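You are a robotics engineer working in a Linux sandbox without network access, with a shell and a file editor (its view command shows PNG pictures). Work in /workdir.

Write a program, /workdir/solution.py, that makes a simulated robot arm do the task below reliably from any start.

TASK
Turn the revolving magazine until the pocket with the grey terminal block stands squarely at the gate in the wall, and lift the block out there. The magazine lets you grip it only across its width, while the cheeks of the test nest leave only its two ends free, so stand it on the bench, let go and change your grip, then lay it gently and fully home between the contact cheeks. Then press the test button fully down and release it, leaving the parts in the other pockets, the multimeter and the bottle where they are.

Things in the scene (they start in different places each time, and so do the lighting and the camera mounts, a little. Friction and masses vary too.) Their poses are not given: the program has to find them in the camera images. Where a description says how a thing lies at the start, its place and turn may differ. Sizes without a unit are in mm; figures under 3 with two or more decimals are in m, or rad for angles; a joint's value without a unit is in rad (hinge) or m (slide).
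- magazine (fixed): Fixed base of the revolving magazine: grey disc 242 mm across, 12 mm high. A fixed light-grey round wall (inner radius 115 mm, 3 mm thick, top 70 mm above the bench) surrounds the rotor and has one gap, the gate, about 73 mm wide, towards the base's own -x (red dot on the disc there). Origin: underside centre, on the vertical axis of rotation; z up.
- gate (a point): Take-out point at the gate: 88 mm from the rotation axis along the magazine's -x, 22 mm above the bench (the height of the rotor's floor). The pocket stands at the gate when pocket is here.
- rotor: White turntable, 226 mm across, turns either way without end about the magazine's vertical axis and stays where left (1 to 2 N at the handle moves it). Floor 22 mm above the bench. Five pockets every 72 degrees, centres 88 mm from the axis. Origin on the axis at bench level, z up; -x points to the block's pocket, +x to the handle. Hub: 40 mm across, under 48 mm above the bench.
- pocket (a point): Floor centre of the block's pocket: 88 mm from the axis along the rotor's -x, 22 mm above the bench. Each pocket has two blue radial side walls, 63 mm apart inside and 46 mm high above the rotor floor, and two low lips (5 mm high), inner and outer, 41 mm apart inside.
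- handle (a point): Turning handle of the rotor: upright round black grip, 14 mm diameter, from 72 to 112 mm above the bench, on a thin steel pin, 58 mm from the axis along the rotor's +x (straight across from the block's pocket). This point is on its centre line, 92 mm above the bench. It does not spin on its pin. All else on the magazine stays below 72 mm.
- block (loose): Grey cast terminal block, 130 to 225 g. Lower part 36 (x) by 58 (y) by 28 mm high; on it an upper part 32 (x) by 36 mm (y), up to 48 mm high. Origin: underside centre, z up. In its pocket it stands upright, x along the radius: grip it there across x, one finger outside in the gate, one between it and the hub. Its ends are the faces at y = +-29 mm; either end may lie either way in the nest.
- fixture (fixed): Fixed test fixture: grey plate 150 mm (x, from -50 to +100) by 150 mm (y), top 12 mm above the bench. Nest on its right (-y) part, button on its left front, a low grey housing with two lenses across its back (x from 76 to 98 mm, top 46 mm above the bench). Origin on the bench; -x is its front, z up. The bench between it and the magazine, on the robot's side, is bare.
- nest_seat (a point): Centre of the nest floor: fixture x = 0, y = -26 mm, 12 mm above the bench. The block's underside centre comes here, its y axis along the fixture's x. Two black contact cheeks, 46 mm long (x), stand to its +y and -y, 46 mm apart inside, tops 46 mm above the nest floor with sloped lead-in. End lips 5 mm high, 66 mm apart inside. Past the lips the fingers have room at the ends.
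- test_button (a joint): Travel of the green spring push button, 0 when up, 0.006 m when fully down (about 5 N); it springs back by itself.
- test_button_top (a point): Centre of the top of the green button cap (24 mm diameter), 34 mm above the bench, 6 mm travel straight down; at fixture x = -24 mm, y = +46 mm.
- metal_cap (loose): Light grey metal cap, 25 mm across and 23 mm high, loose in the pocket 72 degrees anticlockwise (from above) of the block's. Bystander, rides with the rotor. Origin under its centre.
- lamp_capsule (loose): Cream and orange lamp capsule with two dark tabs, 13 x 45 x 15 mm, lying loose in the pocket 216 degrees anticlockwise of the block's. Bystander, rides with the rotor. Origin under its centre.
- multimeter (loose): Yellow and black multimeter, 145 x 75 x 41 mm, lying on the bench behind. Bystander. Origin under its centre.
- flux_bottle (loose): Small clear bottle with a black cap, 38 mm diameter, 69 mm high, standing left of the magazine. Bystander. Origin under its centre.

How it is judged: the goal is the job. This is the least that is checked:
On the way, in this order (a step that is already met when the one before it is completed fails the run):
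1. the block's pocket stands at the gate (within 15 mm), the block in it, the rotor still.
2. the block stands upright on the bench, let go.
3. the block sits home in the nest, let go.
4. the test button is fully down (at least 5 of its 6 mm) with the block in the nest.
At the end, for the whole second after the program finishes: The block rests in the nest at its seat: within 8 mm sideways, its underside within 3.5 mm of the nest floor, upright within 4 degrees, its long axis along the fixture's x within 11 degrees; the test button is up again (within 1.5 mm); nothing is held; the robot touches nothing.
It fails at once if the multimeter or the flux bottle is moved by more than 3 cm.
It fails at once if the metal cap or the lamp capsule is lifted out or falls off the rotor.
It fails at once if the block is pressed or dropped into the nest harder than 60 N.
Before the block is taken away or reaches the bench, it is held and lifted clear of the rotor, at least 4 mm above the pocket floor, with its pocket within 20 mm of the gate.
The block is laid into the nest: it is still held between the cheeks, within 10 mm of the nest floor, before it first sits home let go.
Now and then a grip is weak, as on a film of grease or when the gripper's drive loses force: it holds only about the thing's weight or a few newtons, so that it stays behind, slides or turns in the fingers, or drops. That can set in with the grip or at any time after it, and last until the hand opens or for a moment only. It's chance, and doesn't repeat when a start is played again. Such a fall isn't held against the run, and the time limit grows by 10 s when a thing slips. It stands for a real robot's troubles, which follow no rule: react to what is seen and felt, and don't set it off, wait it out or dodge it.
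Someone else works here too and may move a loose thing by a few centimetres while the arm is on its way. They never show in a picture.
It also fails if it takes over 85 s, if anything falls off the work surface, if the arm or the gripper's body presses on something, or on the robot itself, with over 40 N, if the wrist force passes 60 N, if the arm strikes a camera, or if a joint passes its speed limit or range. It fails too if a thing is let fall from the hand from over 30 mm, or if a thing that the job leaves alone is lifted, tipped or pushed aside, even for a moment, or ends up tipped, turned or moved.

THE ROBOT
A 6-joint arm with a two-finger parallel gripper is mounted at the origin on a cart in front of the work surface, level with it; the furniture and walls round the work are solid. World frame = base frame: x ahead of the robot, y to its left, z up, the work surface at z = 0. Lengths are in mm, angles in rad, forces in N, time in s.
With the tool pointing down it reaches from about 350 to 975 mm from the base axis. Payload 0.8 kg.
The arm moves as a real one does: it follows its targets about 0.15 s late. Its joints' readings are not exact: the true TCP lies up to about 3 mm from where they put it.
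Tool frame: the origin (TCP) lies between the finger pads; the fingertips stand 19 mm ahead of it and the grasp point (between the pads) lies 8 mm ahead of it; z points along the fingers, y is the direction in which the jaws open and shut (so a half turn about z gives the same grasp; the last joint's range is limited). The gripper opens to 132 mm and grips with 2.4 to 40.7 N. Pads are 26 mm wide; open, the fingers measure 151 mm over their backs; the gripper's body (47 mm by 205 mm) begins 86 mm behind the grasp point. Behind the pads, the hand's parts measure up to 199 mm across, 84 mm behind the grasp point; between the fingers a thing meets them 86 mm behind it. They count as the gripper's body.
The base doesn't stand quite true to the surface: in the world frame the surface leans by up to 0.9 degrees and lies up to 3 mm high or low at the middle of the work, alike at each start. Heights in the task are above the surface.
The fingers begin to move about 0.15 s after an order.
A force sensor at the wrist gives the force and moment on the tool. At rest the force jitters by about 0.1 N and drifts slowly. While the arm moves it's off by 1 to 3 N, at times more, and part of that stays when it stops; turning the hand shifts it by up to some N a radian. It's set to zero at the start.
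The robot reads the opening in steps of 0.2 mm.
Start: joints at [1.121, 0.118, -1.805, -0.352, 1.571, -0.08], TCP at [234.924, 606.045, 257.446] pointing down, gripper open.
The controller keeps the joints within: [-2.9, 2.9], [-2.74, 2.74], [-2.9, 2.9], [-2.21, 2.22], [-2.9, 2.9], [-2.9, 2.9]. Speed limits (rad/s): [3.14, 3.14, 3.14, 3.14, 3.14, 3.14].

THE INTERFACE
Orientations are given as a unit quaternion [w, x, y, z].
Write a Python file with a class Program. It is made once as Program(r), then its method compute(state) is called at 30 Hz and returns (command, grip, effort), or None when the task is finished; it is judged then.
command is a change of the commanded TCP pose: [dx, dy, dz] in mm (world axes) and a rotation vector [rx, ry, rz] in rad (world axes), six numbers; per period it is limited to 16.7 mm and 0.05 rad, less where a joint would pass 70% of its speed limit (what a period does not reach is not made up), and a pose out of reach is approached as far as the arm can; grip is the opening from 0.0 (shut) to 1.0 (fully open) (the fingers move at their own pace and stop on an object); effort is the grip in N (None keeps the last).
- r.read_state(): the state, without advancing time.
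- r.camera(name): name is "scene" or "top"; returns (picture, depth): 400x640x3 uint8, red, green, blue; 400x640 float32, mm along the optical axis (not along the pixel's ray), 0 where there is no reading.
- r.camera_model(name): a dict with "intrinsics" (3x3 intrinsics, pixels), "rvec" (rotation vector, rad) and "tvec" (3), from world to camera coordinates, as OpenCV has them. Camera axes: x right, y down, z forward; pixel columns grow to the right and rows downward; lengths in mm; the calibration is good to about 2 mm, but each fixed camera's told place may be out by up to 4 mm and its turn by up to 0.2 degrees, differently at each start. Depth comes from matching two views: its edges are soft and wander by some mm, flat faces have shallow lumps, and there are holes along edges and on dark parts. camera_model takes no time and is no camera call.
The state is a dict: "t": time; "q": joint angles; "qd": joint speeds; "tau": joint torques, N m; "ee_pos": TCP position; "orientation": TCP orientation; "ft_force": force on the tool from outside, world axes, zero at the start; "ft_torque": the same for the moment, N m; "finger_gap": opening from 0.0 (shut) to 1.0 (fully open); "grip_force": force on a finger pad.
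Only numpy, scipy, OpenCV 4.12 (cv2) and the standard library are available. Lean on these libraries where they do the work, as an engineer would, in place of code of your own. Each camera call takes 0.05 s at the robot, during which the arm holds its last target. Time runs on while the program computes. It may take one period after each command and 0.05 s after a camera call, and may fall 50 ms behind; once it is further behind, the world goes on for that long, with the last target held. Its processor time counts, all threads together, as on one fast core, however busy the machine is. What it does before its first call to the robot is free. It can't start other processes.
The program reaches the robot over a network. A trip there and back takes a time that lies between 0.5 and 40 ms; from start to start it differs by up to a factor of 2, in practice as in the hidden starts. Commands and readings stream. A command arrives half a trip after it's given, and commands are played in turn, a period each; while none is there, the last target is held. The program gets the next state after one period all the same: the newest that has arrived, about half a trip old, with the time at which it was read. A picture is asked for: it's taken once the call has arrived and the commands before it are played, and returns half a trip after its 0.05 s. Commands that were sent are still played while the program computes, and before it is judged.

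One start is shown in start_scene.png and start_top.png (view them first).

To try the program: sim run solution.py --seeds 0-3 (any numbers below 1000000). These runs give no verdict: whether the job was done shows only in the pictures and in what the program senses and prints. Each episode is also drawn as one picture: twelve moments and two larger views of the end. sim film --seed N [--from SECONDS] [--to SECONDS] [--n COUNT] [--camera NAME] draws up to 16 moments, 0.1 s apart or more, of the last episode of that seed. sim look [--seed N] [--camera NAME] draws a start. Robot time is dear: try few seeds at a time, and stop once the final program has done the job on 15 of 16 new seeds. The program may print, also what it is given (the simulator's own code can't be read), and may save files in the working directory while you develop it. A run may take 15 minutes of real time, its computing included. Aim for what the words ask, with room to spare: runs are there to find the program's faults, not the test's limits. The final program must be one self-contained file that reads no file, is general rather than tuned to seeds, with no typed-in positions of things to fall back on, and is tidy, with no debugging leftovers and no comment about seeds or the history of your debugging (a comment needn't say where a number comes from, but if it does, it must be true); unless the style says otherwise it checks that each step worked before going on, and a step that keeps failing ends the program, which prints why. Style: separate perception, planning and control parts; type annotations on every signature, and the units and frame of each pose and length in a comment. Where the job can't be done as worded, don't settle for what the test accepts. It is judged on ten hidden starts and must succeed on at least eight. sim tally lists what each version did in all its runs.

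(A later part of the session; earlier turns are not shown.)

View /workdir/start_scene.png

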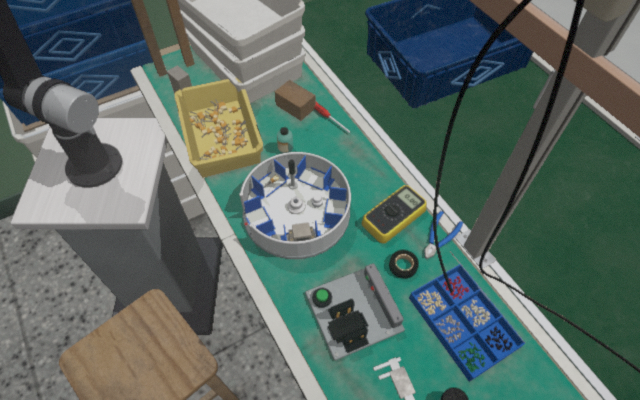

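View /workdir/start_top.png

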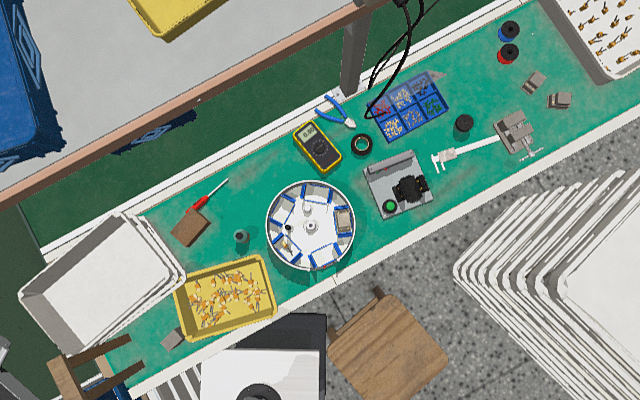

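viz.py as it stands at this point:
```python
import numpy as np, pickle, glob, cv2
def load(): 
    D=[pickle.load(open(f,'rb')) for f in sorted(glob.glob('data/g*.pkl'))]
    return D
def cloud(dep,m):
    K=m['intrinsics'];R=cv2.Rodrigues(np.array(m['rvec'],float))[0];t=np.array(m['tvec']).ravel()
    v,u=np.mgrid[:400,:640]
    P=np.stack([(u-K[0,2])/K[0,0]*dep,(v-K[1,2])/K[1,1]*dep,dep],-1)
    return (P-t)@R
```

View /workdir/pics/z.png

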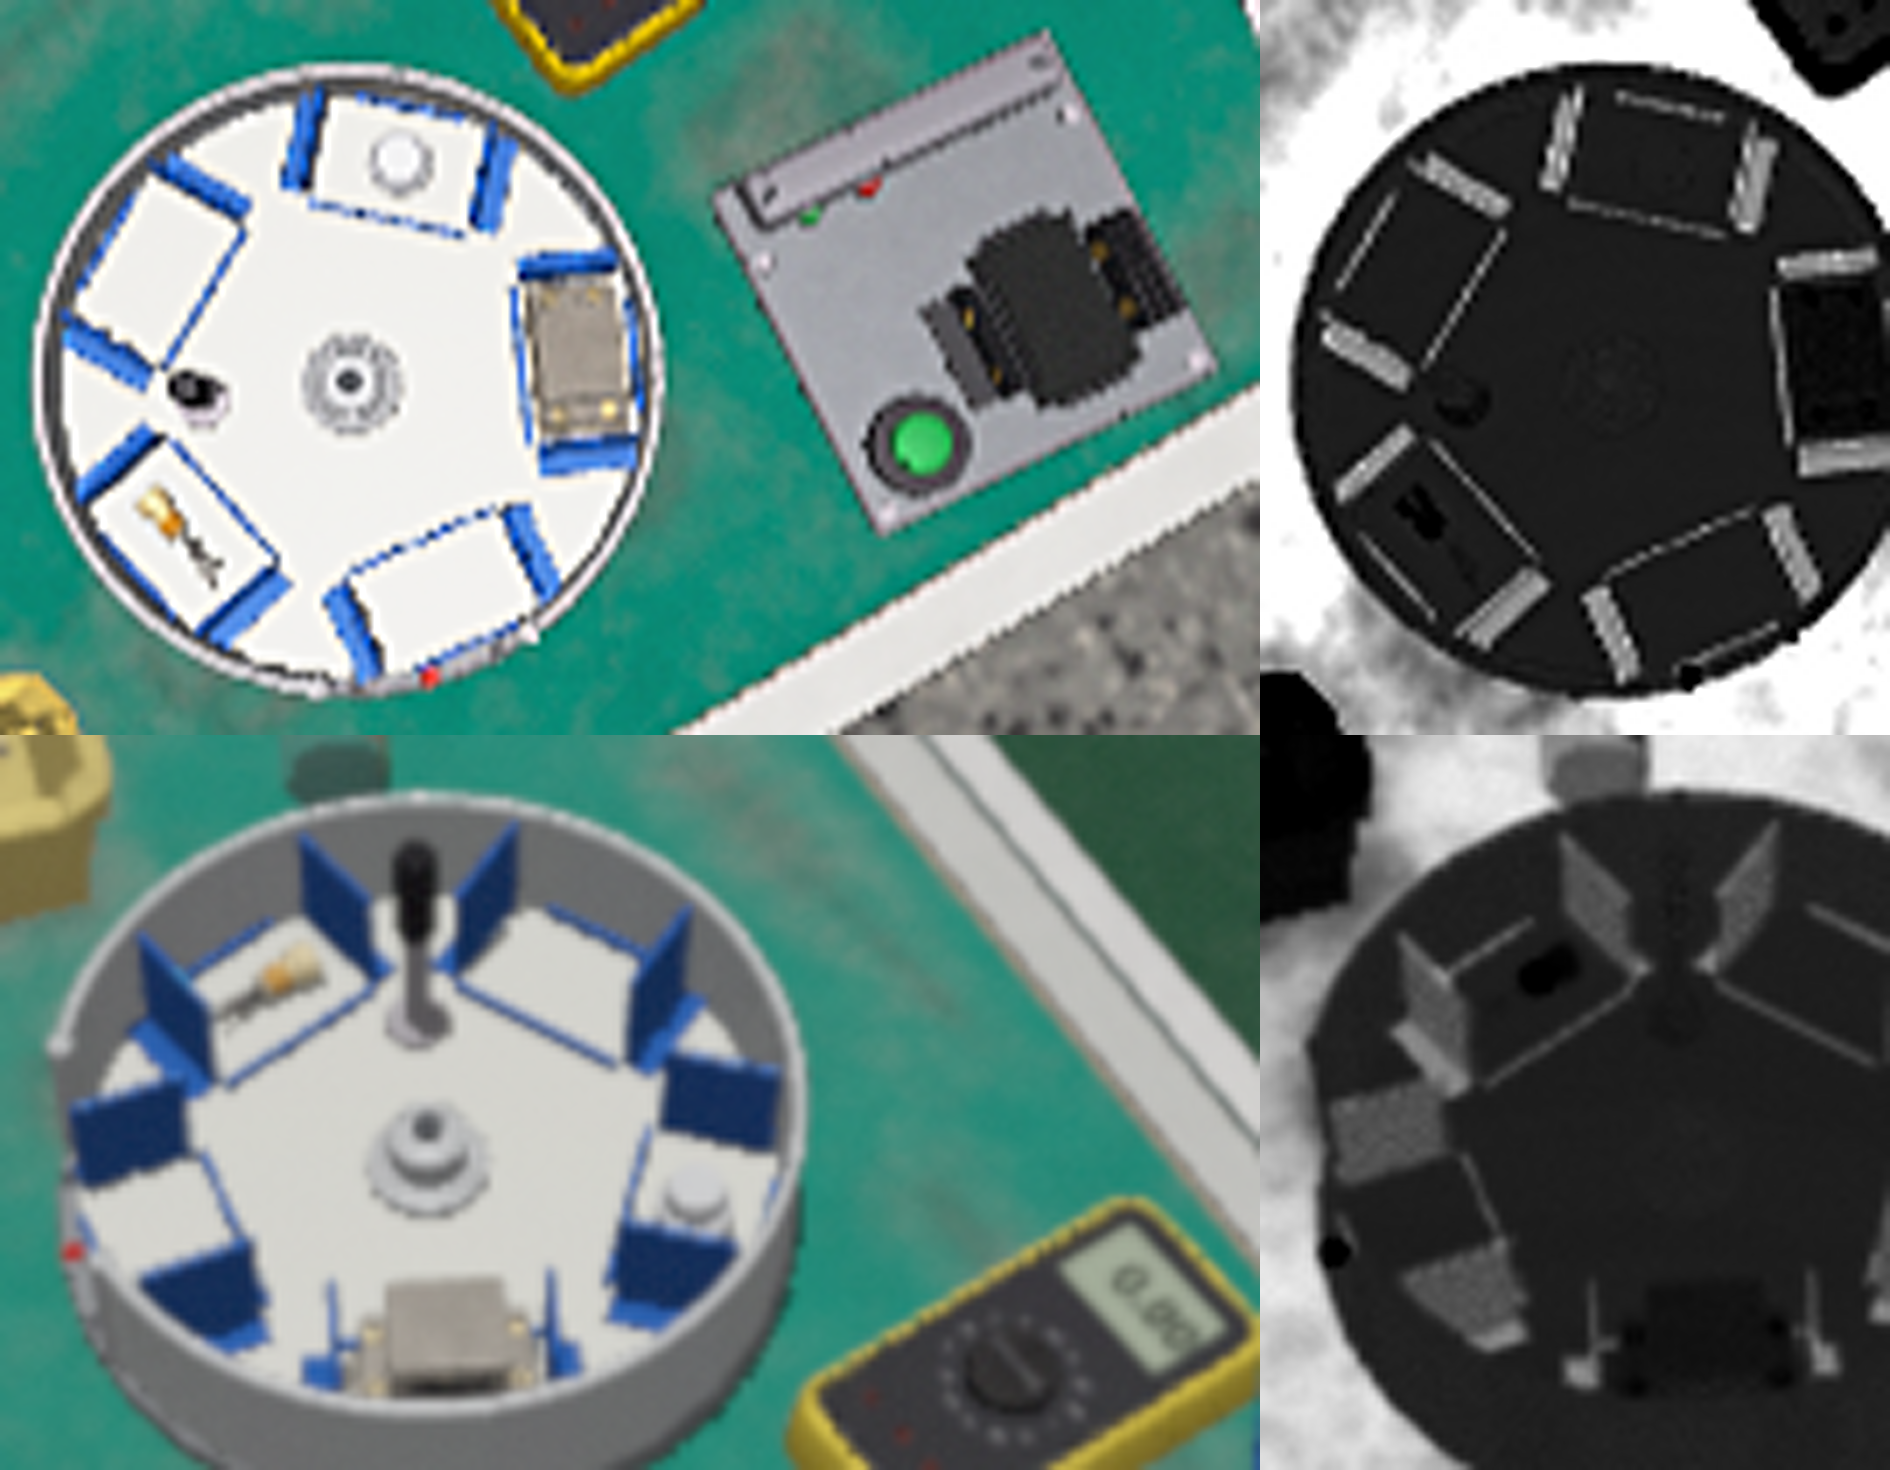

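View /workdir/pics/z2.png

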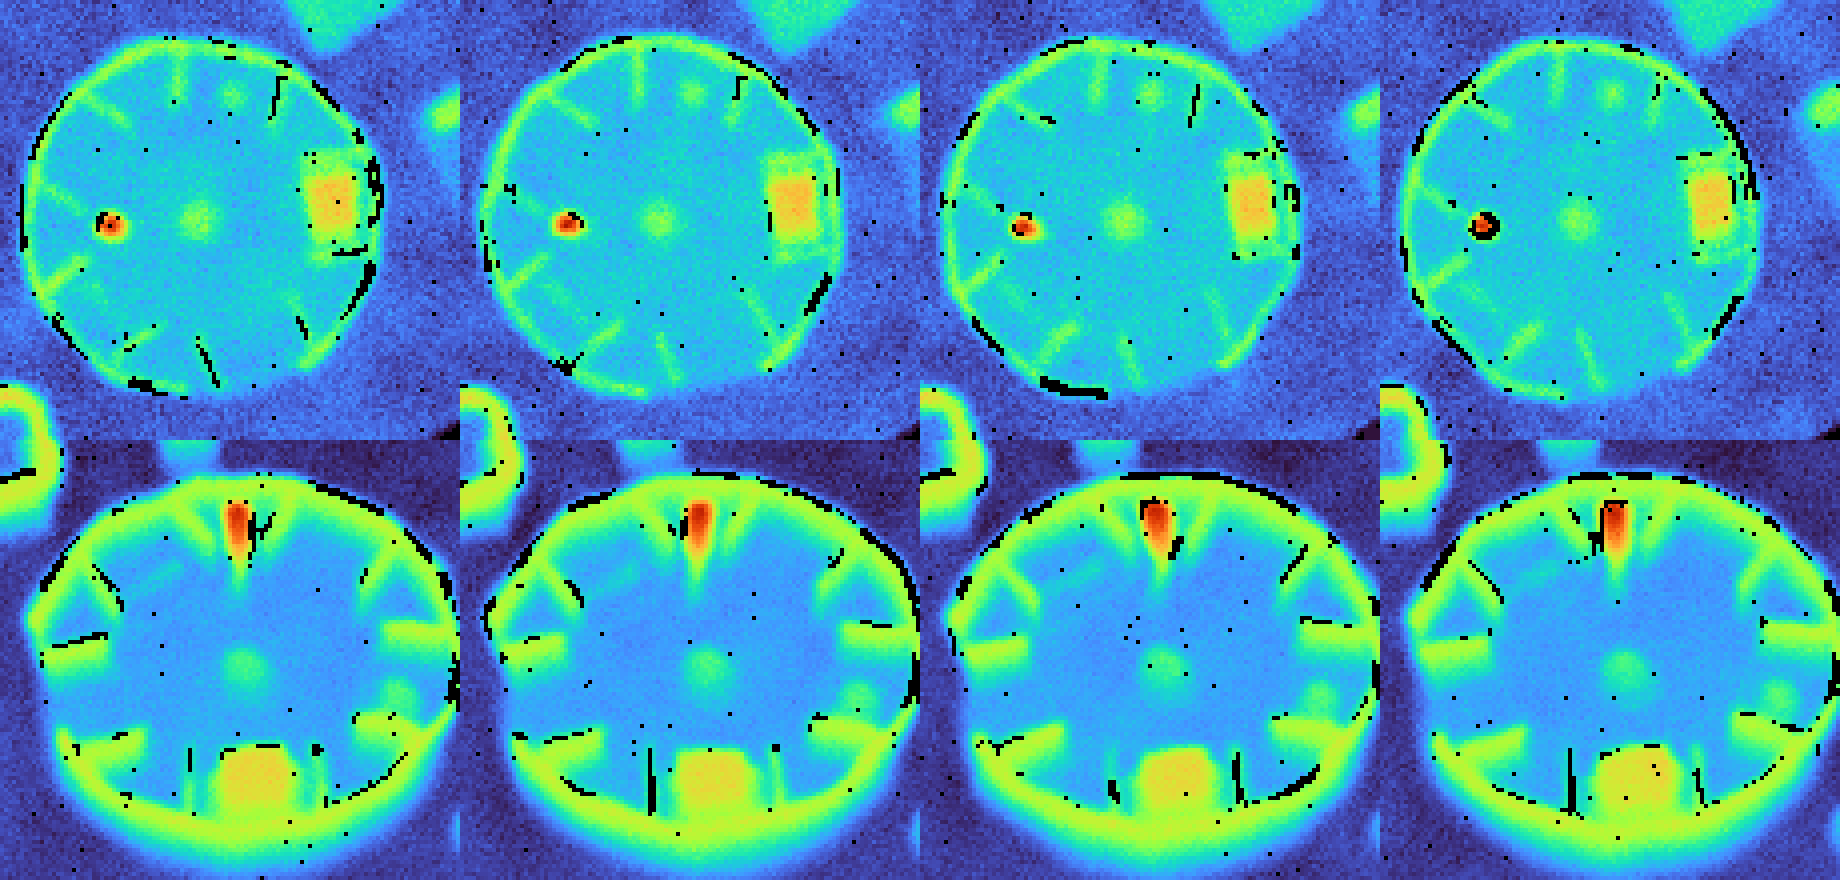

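```bash
cd /workdir; mkdir -p src; cat > src/a_head.py <<'E'
"""Take the terminal block from the revolving magazine, regrip it, lay it in the nest and test it.

Units: mm, rad, N and s throughout; image coordinates are in pixels.
Frames: "robot" is the base frame of the interface. "bench" is that frame levelled, so that the
work surface is z = 0. Poses and points are in the bench frame unless a comment says otherwise.
Parts: geometry, perception, planning, control, and the job that ties them together.
"""
from __future__ import annotations

from collections.abc import Callable, Generator, Sequence
from dataclasses import dataclass
from typing import Any

import cv2
import numpy as np
from scipy import ndimage
from scipy.optimize import least_squares
from scipy.spatial.transform import Rotation

Array = np.ndarray

# ======================================================================================
# Geometry
# ======================================================================================

UP = np.array([0.0, 0.0, 1.0])


class JobError(Exception):
    """A step that cannot be completed; the message says why."""


@dataclass(frozen=True)
class Pose:
    """A rigid pose: origin p (mm) and rotation matrix R, both in the parent frame."""

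    p: Array
    R: Array

    @staticmethod
    def flat(x: float, y: float, z: float, yaw: float) -> Pose:
        """An upright pose at x, y, z (mm), turned by yaw (rad)."""
        return Pose(np.array([x, y, z], float), Rotation.from_euler("z", yaw).as_matrix())

    def __matmul__(self, other: Pose) -> Pose:
        return Pose(self.apply(other.p), self.R @ other.R)

    def inverse(self) -> Pose:
        return Pose(-self.R.T @ self.p, self.R.T)

    def apply(self, points: Array | Sequence[float]) -> Array:
        """Points (..., 3; mm) from this frame into the parent frame."""
        return np.asarray(points, float) @ self.R.T + self.p

    def moved(self, shift: Array, rotvec: Array | None = None) -> Pose:
        """Shifted (mm) and turned about its own origin (rad), both along the parent's axes."""
        turn = np.eye(3) if rotvec is None else cv2.Rodrigues(np.asarray(rotvec, float))[0]
        return Pose(self.p + shift, turn @ self.R)

    def at_height(self, z: float) -> Pose:
        """The same pose with its origin at z (mm)."""
        return Pose(np.array([self.p[0], self.p[1], z]), self.R)

    @property
    def yaw(self) -> float:
        """Heading of the x axis (rad)."""
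        return float(np.arctan2(self.R[1, 0], self.R[0, 0]))

    @property
    def tilt(self) -> float:
        """Angle between the z axis and the parent's (rad)."""
        return float(np.arccos(np.clip(self.R[2, 2], -1.0, 1.0)))


def wrap(angle: float | Array, period: float = 2 * np.pi) -> Any:
    """The angle (rad) brought into -period/2 .. period/2."""
    return (angle + period / 2) % period - period / 2


def grid(*axes: Sequence[float] | Array) -> Array:
    """All combinations of the given coordinates, one per row."""
    return np.stack(np.meshgrid(*axes, indexing="ij"), -1).reshape(-1, len(axes)).astype(float)


def box(x: Sequence[float], y: Sequence[float], z: Sequence[float]) -> Array:
    """Corners (mm) of a box with the given ranges."""
    return grid(x, y, z)


def ring(radius: float, z: float, count: int = 72) -> Array:
    """Points (mm) evenly round the z axis."""
    angles = np.arange(count) * 2 * np.pi / count
    return np.c_[radius * np.cos(angles), radius * np.sin(angles), np.full(count, z)]


def spun(points: Array, angles: Array) -> Array:
    """The points (N, 3; mm) turned about z by each angle (rad): (angles, N, 3)."""
    return points @ Rotation.from_rotvec(np.outer(angles, UP)).as_matrix().transpose(0, 2, 1)


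def box_distance(points: Array, corners: Array) -> Array:
    """Signed distance (mm) from points to an axis-aligned box in the same frame."""
    low, high = corners.min(0), corners.max(0)
    excess = np.abs(points - (low + high) / 2) - (high - low) / 2
    return np.linalg.norm(np.maximum(excess, 0), axis=-1) + np.minimum(excess.max(-1), 0)


def solid_distance(points: Array, pose: Pose, boxes: Sequence[Array]) -> Array:
    """Signed distance (mm) from points to a body made of boxes that stands at pose."""
    local = pose.inverse().apply(points)
    return np.min([box_distance(local, corners) for corners in boxes], axis=0)


# Sizes in mm, each in its thing's own frame.
MAGAZINE_RADIUS = 121.0
MAGAZINE_SOLIDS = [np.r_[ring(MAGAZINE_RADIUS, 0), ring(MAGAZINE_RADIUS, 12)],
                   np.r_[ring(118, 12), ring(118, 70)]]
WALL_TOP = 70.0
ROTOR_FLOOR = 22.0
POCKET = np.array([-88.0, 0.0, ROTOR_FLOOR])
HANDLE = np.array([58.0, 0.0, 92.0])
HANDLE_TOP = 112.0
HANDLE_DIAMETER = 14.0

BLOCK_WIDTH, BLOCK_LENGTH, BLOCK_HEIGHT = 36.0, 58.0, 48.0
BLOCK_SOLIDS = [box((-18, 18), (-29, 29), (0, 28)), box((-16, 16), (-18, 18), (0, 48))]
BLOCK_CENTRE = np.array([0.0, 0.0, 21.0])

PLATE = box((-50, 100), (-75, 75), (0, 12))
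HOUSING = box((76, 98), (-68, 68), (12, 46))
CHEEKS = [box((-23, 23), (-3, 7), (12, 58)), box((-23, 23), (-59, -49), (12, 58))]
FIXTURE_SOLIDS = [PLATE, HOUSING, *CHEEKS]
CHEEK_TOP = 58.0
SEAT = Pose.flat(0.0, -26.0, 12.0, np.pi / 2)  # the block's pose when home, fixture frame
BUTTON = np.array([-24.0, 46.0, 34.0])
BUTTON_TRAVEL = 6.0

# The hand, mm in the tool frame.
FULL_OPENING = 132.0
FINGERTIP = 19.0
FINGER_THICKNESS = 10.0
HAND_BACK = -150.0
HAND_BODY = box((-23.5, 23.5), (-102.5, 102.5), (HAND_BACK, -76))
HAND_LID = box((-20, 20), (-99, 99), (HAND_BACK,))  # the light face on the back of the body


def finger_solids(gap: float) -> list[Array]:
    """The two fingers (mm, tool frame) at an opening of gap (mm)."""
    return [box((-13, 13), (side * gap / 2, side * (gap / 2 + FINGER_THICKNESS)), (-76, FINGERTIP))
            for side in (-1, 1)]

E
cat > src/b_perc.py <<'E'

# ======================================================================================
# Perception
# ======================================================================================

class Camera:
    """A fixed camera, whose told pose is corrected as the scene is measured."""

    def __init__(self, robot: Any, name: str) -> None:
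        model = robot.camera_model(name)
        self.robot, self.name = robot, name
        self.K = np.asarray(model["intrinsics"], float)
        told = Pose(np.ravel(model["tvec"]).astype(float),
                    Rotation.from_rotvec(np.ravel(model["rvec"])).as_matrix())
        self.pose = told.inverse()  # of the camera; robot frame until levelled, then bench frame

    def project(self, points: Array) -> Array:
        """Pixels (..., 2) of points (..., 3; mm)."""
        rays = self.pose.inverse().apply(points) @ self.K.T
        return rays[..., :2] / rays[..., 2:]

    def take(self, count: int) -> View:
        """The mean of several pictures, which evens out the wandering of the depth."""
        images, depths = zip(*(self.robot.camera(self.name) for _ in range(count)))
        readings = np.count_nonzero(depths, axis=0)
        depth = np.where(2 * readings > count, np.sum(depths, 0) / np.maximum(readings, 1), np.nan)
        return View(self, np.mean(images, 0, dtype=np.float32), depth.astype(np.float32))


@dataclass
class View:
    """A picture (red, green, blue) and its depth (mm along the optical axis, NaN if unknown)."""

    camera: Camera
    image: Array
    depth: Array

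    def cloud(self, mask: Array) -> Array:
        """The points (N, 3; mm) seen at the masked pixels that have a depth."""
        rows, cols = np.nonzero(mask & np.isfinite(self.depth))
        return self.points_at(np.c_[cols, rows], self.depth[rows, cols])

    def points_at(self, pixels: Array, depth: Array) -> Array:
        """The points (..., 3; mm) at the given depths (mm) behind pixels (..., 2)."""
        rays = np.concatenate([pixels, np.ones_like(pixels[..., :1])], -1) @ np.linalg.inv(self.camera.K).T
        return self.camera.pose.apply(rays * depth[..., None])

    def sample(self, channel: Array, points: Array) -> Array:
        """An image channel, read where the points (..., 3; mm) appear."""
        return sample_pixels(channel, self.camera.project(points))

    def heights(self, points: Array) -> Array:
        """Height (mm) of whatever is seen in the direction of each point (..., 3; mm)."""
        pixels = self.camera.project(points)
        return self.points_at(pixels, sample_pixels(self.depth, pixels))[..., 2]

    def region(self, points: Array) -> Array:
        """Mask of the pixels within the convex outline of the points (N, 3; mm)."""
        mask = np.zeros(self.depth.shape, np.uint8)
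        cv2.fillConvexPoly(mask, cv2.convexHull(np.round(self.camera.project(points)).astype(np.int32)), 1)
        return mask.astype(bool)

    def excess(self, first: int, second: int) -> Array:
        """One colour channel less another."""
        return self.image[..., first] - self.image[..., second]

    def greenness(self) -> Array:
        """High on the bench mat, about zero on grey things."""
        return self.excess(GREEN, RED)

    def darkness(self) -> Array:
        return -self.image[..., GREEN]


RED, GREEN, BLUE = 0, 1, 2


def sample_pixels(channel: Array, pixels: Array) -> Array:
    """The channel, interpolated at pixels (..., 2)."""
    return ndimage.map_coordinates(channel, [pixels[..., 1], pixels[..., 0]], order=1, mode="nearest")


def outline(camera: Camera, pose: Pose, solids: Sequence[Array], covers: Sequence[Array]) -> tuple[Array, Array]:
    """Points (mm, body frame) on the visible outline of a body, and their outward image normals.

    The body is a set of convex solids at pose; covers are convex solids (mm, bench frame) in front.
    """
    pixels = [camera.project(pose.apply(solid)).astype(np.float32) for solid in solids]
    pixels += [camera.project(cover).astype(np.float32) for cover in covers]
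    hulls = []
    for corners in pixels:
        order = cv2.convexHull(corners, returnPoints=False).ravel()
        sides = np.roll(corners[order], -1, 0) - corners[order]
        lengths = np.maximum(np.linalg.norm(sides, axis=1), 1e-6)
        hulls.append((order, lengths, np.c_[sides[:, 1], -sides[:, 0]] / lengths[:, None]))
    points, normals = [], []
    for i, solid in enumerate(solids):
        order, lengths, outward = hulls[i]
        counts = np.round(lengths / 1.5).astype(int)
        side = np.repeat(np.arange(len(order)), counts)
        share = np.concatenate([(np.arange(n) + 0.5) / max(n, 1) for n in counts])[:, None]
        along = solid[order[side]] * (1 - share) + solid[np.roll(order, -1)[side]] * share
        seen = camera.project(pose.apply(along))
        visible = np.ones(len(along), bool)
        for j, (other, _, faces) in enumerate(hulls):
            if j != i:
                outside = (seen @ faces.T - np.sum(pixels[j][other] * faces, 1)).max(1)
                visible &= outside > (-0.05 if j < len(solids) else 1.5)
        points.append(along[visible])
        normals.append(outward[side][visible])
    return np.concatenate(points), np.concatenate(normals)


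def find_edges(channel: Array, pixels: Array, normals: Array, reach: float) -> tuple[Array, Array]:
    """Offset (pixels) and height of the steepest rise of the channel along each normal."""
    steps = np.arange(-reach - 1, reach + 1.01, 0.5)
    profiles = sample_pixels(channel, pixels[:, None] + steps[:, None] * normals[:, None])
    rise = profiles[:, 2:] - profiles[:, :-2]
    offsets = steps[1:-1]
    peak = offsets[rise.argmax(1)]
    weight = np.maximum(rise, 1e-3) ** 2 * (np.abs(offsets - peak[:, None]) <= 1.0)
    return weight @ offsets / weight.sum(1), rise.max(1)


FLAT = np.eye(6)[[0, 1, 5]]  # freedoms of a fit, as rows of [shift, rotation vector]
FREE = np.eye(6)
LEVER = np.array([1, 1, 1, 0.03, 0.03, 0.03])  # mm or rad per unit of a fit's parameter


def adjust(pose: Pose, freedoms: Array, residuals: Callable[[Pose], Array]) -> Pose:
    """The pose near the given one that makes the residuals (in standard deviations) smallest."""
    def candidate(values: Array) -> Pose:
        twist = values @ freedoms * LEVER
        return pose.moved(twist[:3], twist[3:])

    fit = least_squares(lambda values: np.r_[residuals(candidate(values)), 0.05 * values],
                        np.zeros(len(freedoms)), loss="cauchy", xtol=1e-3, ftol=1e-4, max_nfev=20)
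    return candidate(fit.x)


def fit_outline(view: View, channel: Array, pose: Pose, solids: Sequence[Array], freedoms: Array = FLAT,
                covers: Sequence[Array] = (), reaches: Sequence[float] = (4, 2, 1.5),
                extra: Callable[[Pose], Array] | None = None) -> tuple[Pose, float]:
    """Fit a body whose surroundings are higher in the channel than it is itself.

    Returns its pose and the share of its outline that lies on an edge of the picture.
    reaches are the search distances (pixels) of the rounds; extra gives further residuals.
    """
    support = 0.0
    for reach in reaches:
        points, normals = outline(view.camera, pose, solids, covers)
        if len(points) < 12:
            return pose, 0.0
        pixels = view.camera.project(pose.apply(points))
        offsets, rises = find_edges(channel, pixels, normals, reach)
        strong = rises > max(6.0, 0.25 * np.percentile(rises, 80))
        targets = pixels + offsets[:, None] * normals

        def misfit(trial: Pose) -> Array:
            return np.sum((view.camera.project(trial.apply(points)) - targets) * normals, 1)[strong]

        pose = adjust(pose, freedoms, lambda trial: np.r_[misfit(trial) / 0.5, extra(trial) if extra else []])
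        support = np.count_nonzero(np.abs(misfit(pose)) < 0.8) / len(points)
    return pose, support


def level_map(view: View, middle: Array, size: float, cell: float, z: float) -> Array:
    """A square grid of points (n, n, 3; mm) at height z round the middle."""
    steps = np.arange(-size / 2, size / 2 + cell / 2, cell)
    return grid(steps + middle[0], steps + middle[1], [z]).reshape(len(steps), len(steps), 3)


def locate_rotor_roughly(top: View) -> Array:
    """The middle (mm) of the largest round patch of pale floor at the rotor's height."""
    cell = 5.0
    points = grid(np.arange(250, 1000, cell), np.arange(-600, 600, cell), [ROTOR_FLOOR]).reshape(150, 240, 3)
    pale = (np.abs(top.sample(top.greenness(), points)) < 25) & (top.sample(top.image[..., BLUE], points) > 90)
    floor = pale & (np.abs(top.heights(points) - ROTOR_FLOOR) < 8)
    raised = top.heights(points) > 14
    radii = np.linalg.norm(grid(np.arange(-28, 29), np.arange(-28, 29)), axis=1).reshape(57, 57) * cell
    disc = (radii < 110).astype(np.float32)
    rim = (radii < 120).astype(np.float32) - (radii > 125) * (radii < 140)
    score = cv2.filter2D(floor.astype(np.float32), -1, disc) + cv2.filter2D(raised.astype(np.float32), -1, rim)
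    return points.reshape(-1, 3)[score.argmax()] * [1, 1, 0]


def fit_surface(view: View, middle: Array) -> Pose:
    """The pose, in the camera's present frame, of the levelled frame that pivots on middle (mm)."""
    points = view.cloud(view.greenness() > 0.3 * view.image[..., GREEN])[::4] - middle
    points = points[(np.abs(points[:, 2]) < 20) & (np.linalg.norm(points, axis=1) < 420)]
    if len(points) < 300:
        raise JobError(f"the {view.camera.name} camera does not see the bench")
    design = np.c_[points[:, :2], np.ones(len(points))]
    plane = np.array([0.0, 0.0, np.median(points[:, 2])])
    for band in (6.0, 5.0, 4.0, 4.0):
        near = np.abs(points[:, 2] - design @ plane) < band
        plane = np.linalg.lstsq(design[near], points[near, 2], rcond=None)[0]
    lean = Rotation.from_rotvec([plane[1], -plane[0], 0.0]).as_matrix()
    return Pose(middle + plane[2] * UP - lean @ middle, lean)


def locate_magazine(view: View, guess: Pose) -> Pose:
    """The magazine's position from its outline; its turn is kept as guessed."""
    gate = guess.apply(box((-122, -108), (-40, 40), (12, WALL_TOP)))
    pose, support = fit_outline(view, view.greenness(), guess, MAGAZINE_SOLIDS, FLAT[:2], [gate])
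    if support < 0.4:
        raise JobError(f"the {view.camera.name} camera does not find the magazine")
    return pose


def locate_gate(top: View, axis: Array) -> float:
    """The magazine's yaw (rad), from the gap in its wall and the red dot in that gap."""
    angles = np.radians(np.arange(0.0, 360.0, 0.5))
    wall = top.heights(axis + spun(np.array([[-116.5, 0.0, 55.0]]), angles))[:, 0]
    gap = angles[ndimage.uniform_filter1d(np.nan_to_num(wall, nan=50.0), 70, mode="wrap").argmin()]
    angles = gap + np.radians(np.arange(-12.0, 12.0, 0.25))
    spots = axis + spun(grid(np.arange(-122.0, -112.0), [0], [12.5]), angles)
    red = top.sample(top.excess(RED, GREEN), spots).mean(1)
    if red.max() < 15:
        raise JobError("the red dot at the gate is not seen")
    return float(np.average(angles, weights=np.maximum(red - 0.4 * red.max(), 0)))


def rotor_yaw(view: View, axis: Array, guess: float, span: float) -> float:
    """The rotor's yaw (rad) within span of the guess at which its blue parts match the picture."""
    radial = np.linspace(-104, -69, 8)
    pocket = np.r_[grid(radial, (-32.5, 32.5), np.linspace(24, 66, 8)),
                   grid(radial, (-41, -38, -35, 35, 38, 41), [24])]
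    parts = spun(pocket, np.arange(5) * 2 * np.pi / 5).reshape(-1, 3)
    blue = np.clip(view.excess(BLUE, RED) - view.excess(GREEN, RED).clip(0), 0, None) / (view.image[..., BLUE] + 20)
    angles = guess + np.arange(-span, span, np.radians(0.4))
    score = view.sample(np.minimum(blue, 0.3), axis + spun(parts, angles)).mean(1)
    return float(angles[ndimage.gaussian_filter1d(score, 2.0, mode="nearest").argmax()])


def locate_rotor(top: View, axis: Array) -> float:
    """The rotor's yaw (rad): the pockets give it to a fifth of a turn, handle and block the rest."""
    options = rotor_yaw(top, axis, 0.0, np.radians(40)) + np.arange(5) * 2 * np.pi / 5
    marks = np.r_[POCKET + grid((-8, 0, 8), (-10, 0, 10), [BLOCK_HEIGHT]),
                  HANDLE + grid((-3, 0, 3), (-3, 0, 3), [15])]
    raised = np.mean(top.heights(axis + spun(marks, options)) > 58, axis=1)
    if raised.max() < 0.45:
        raise JobError("the block and the handle are not seen on the rotor")
    return float(wrap(options[raised.argmax()]))


def locate_fixture_roughly(top: View) -> Pose:
    """The fixture's pose from its green button and the heights round it."""
    green = (top.excess(GREEN, BLUE) > 0.3 * top.image[..., GREEN]) & (top.greenness() > 35)
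    count, labels, stats, _ = cv2.connectedComponentsWithStats(green.astype(np.uint8))
    model = np.r_[grid(np.linspace(-40, 65, 6), (20,), [12]), grid(np.linspace(10, 65, 4), (40, 65), [12]),
                  grid((45, 65), (-65, -40, -10), [12]), grid((87,), np.linspace(-55, 55, 9), [46]),
                  grid((-15, 0, 15), (2, -54), [52])]
    angles = np.radians(np.arange(0.0, 360.0, 2.0))
    best, best_error = None, 9.0
    for label in range(1, count):
        if not 20 < stats[label, cv2.CC_STAT_AREA] < 200:
            continue
        points = top.cloud(labels == label)
        if len(points) < 10 or abs(np.median(points[:, 2]) - BUTTON[2]) > 12:
            continue
        button = points.mean(0) * [1, 1, 0]
        heights = top.heights(button + spun(model - BUTTON * [1, 1, 0], angles))
        errors = np.nan_to_num(np.abs(heights - model[:, 2]), nan=10.0).clip(0, 25).mean(1)
        if errors.min() < best_error:
            best_error = errors.min()
            best = Pose.flat(*button, angles[errors.argmin()]) @ Pose.flat(-BUTTON[0], -BUTTON[1], 0, 0)
    if best is None:
        raise JobError("the test fixture is not found")
    return best


def locate_fixture(view: View, guess: Pose) -> Pose:
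    """The fixture's pose from the outline of its plate."""
    covers = [guess.apply(solid) for solid in (HOUSING, box((-25, 25), (-70, -49), (12, CHEEK_TOP)))]
    pose, support = fit_outline(view, view.greenness(), guess, [PLATE], FLAT, covers)
    if support < 0.4:
        raise JobError(f"the {view.camera.name} camera does not find the fixture")
    return pose

E
cat > t1.py <<'E'
import time,sys
exec(open('src/a_head.py').read()+open('src/b_perc.py').read())
from viz import load
np.set_printoptions(precision=1,suppress=True,linewidth=200)
class Rb:
    def __init__(s,d): s.d=d;s.i=0
    def camera_model(s,n): return s.d[n+'_m']
    def camera(s,n): s.i+=1;return s.d[n][s.i%len(s.d[n])]
def draw(v,items,x,y,w,h,f=4):
    im=cv2.resize(v.image[y:y+h,x:x+w,::-1].clip(0,255).astype(np.uint8),None,fx=f,fy=f,interpolation=cv2.INTER_CUBIC)
    for P in items:
        for u in (v.camera.project(P)-[x,y]+.5)*f-.5: cv2.circle(im,tuple(np.round(u).astype(int)),1,(255,0,255),-1)
    return im
if __name__=='__main__':
  ims=[]
  for d in load():
    t=time.process_time();r=Rb(d);T,S=Camera(r,'top'),Camera(r,'scene');top,sc=T.take(3),S.take(3)
    c=locate_rotor_roughly(top)
    for v in (top,sc):
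        s=fit_surface(v,c);v.camera.pose=s.inverse()@v.camera.pose
        print(np.degrees(s.R[:2,2]).round(2).tolist(),s.apply(c)[2].round(1),end=' ')
    m=locate_magazine(top,Pose.flat(*c,0));g=locate_gate(top,m.p);m=locate_magazine(top,Pose.flat(*m.p,g));g=locate_gate(top,m.p)
    ms=locate_magazine(sc,m);ry=locate_rotor(top,m.p);rs=rotor_yaw(sc,ms.p,ry,.2)
    f0=locate_fixture_roughly(top);f=locate_fixture(top,f0);fs=locate_fixture(sc,f)
    print('mag',m.p[:2],(c-m.p)[:2],(ms.p-m.p)[:2],'gate %.1f rotor %.1f %.1f'%tuple(np.degrees([wrap(g),ry,rs-ry])),'fix',f.p[:2],(f0.p-f.p)[:2],(fs.p-f.p)[:2],np.degrees([f.yaw,f0.yaw-f.yaw,fs.yaw-f.yaw]),'%.2f'%(time.process_time()-t))
    row=[]
    for v,mm,ff,y in((top,m,f,110),(sc,ms,fs,130)):
        ro=Pose.flat(*mm.p,ry)
        row.append(draw(v,[mm.apply(outline(v.camera,mm,MAGAZINE_SOLIDS,[])[0]),ff.apply(outline(v.camera,ff,FIXTURE_SOLIDS,[])[0]),ff.apply(np.r_[BUTTON[None],*CHEEKS,HOUSING]),ro.apply([HANDLE+[0,0,20],POCKET+[0,0,48]]),Pose.flat(*mm.p,g).apply([[-117,0,12]])],220,y,235,240))
    ims.append(np.hstack(row))
  cv2.imwrite('pics/t.png',np.vstack([ims[0],ims[3]]))
E
python3 t1.py
```

View /workdir/pics/t.png

```text
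[0.28, 0.44] 3.0 [0.1, 0.34] -2.7 mag [ 518.7 -116.8] [1.3 1.8] [0.6 4.4] gate 14.5 rotor 95.2 0.1 fix [ 532.9 -367.8] [-0.3 -0.8] [1.2 4. ] [25.3 -1.3  0.1] 0.34
[0.3, 0.2] -2.0 [0.15, 0.02] 0.1 mag [556.4 -27.7] [3.6 2.7] [ 3.8 -3.8] gate 10.7 rotor 52.4 0.5 fix [ 572.5 -382.7] [ 0.8 -0.2] [ 5.3 -3.5] [21.8  0.2  0.2] 0.40
[0.19, 0.23] 2.3 [0.32, 0.1] 6.3 mag [551.4 -57.5] [-1.4  2.5] [-5.1  0.4] gate -5.0 rotor -118.8 0.1 fix [ 515.7 -354.3] [ 0.4 -0.1] [-4.4  0.8] [33.6  0.4 -0. ] 0.37
[0.1, 0.12] 2.4 [0.11, 0.01] 0.2 mag [555.3 -74.7] [4.7 4.7] [-5.  3.] gate -2.2 rotor 48.0 0.1 fix [ 522.  -347.5] [0.9 1.2] [-3.7  2.8] [37.   1.   0.3] 0.36
[0.16, 0.25] 0.1 [0.12, 0.21] 2.2 mag [590.1 -45.3] [-0.1  0.3] [ 1.3 -0.3] gate 4.2 rotor 51.6 0.5 fix [ 555.  -374.2] [-0.2 -0.9] [ 3.3 -0.5] [18.7 -0.7  0.3] 0.26
[0.15, 0.39] 4.0 [-0.0, 0.2] 3.7 mag [ 502.4 -129.3] [-2.4  4.3] [0.3 2.2] gate 7.3 rotor 137.6 0.1 fix [ 561.5 -361.6] [1.4 1.5] [1.2 2.1] [30.1  1.9  0.1] 0.29
[0.34, 0.25] 0.9 [0.25, 0.25] 3.4 mag [592.8 -61.3] [2.2 6.3] [ 0.3 -1.9] gate -3.1 rotor 82.0 0.1 fix [ 498.8 -321.9] [ 0.3 -0.7] [ 1.7 -2.5] [20.5 -0.5  0.4] 0.36
[0.14, 0.21] 2.1 [0.23, 0.12] 0.5 mag [557.2 -54.2] [2.8 4.2] [-3.2  0.9] gate 2.2 rotor -84.4 -0.3 fix [ 549.6 -395.8] [ 0.4 -0.7] [-3.3  1. ] [18.4 -0.4 -0. ] 0.29
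```

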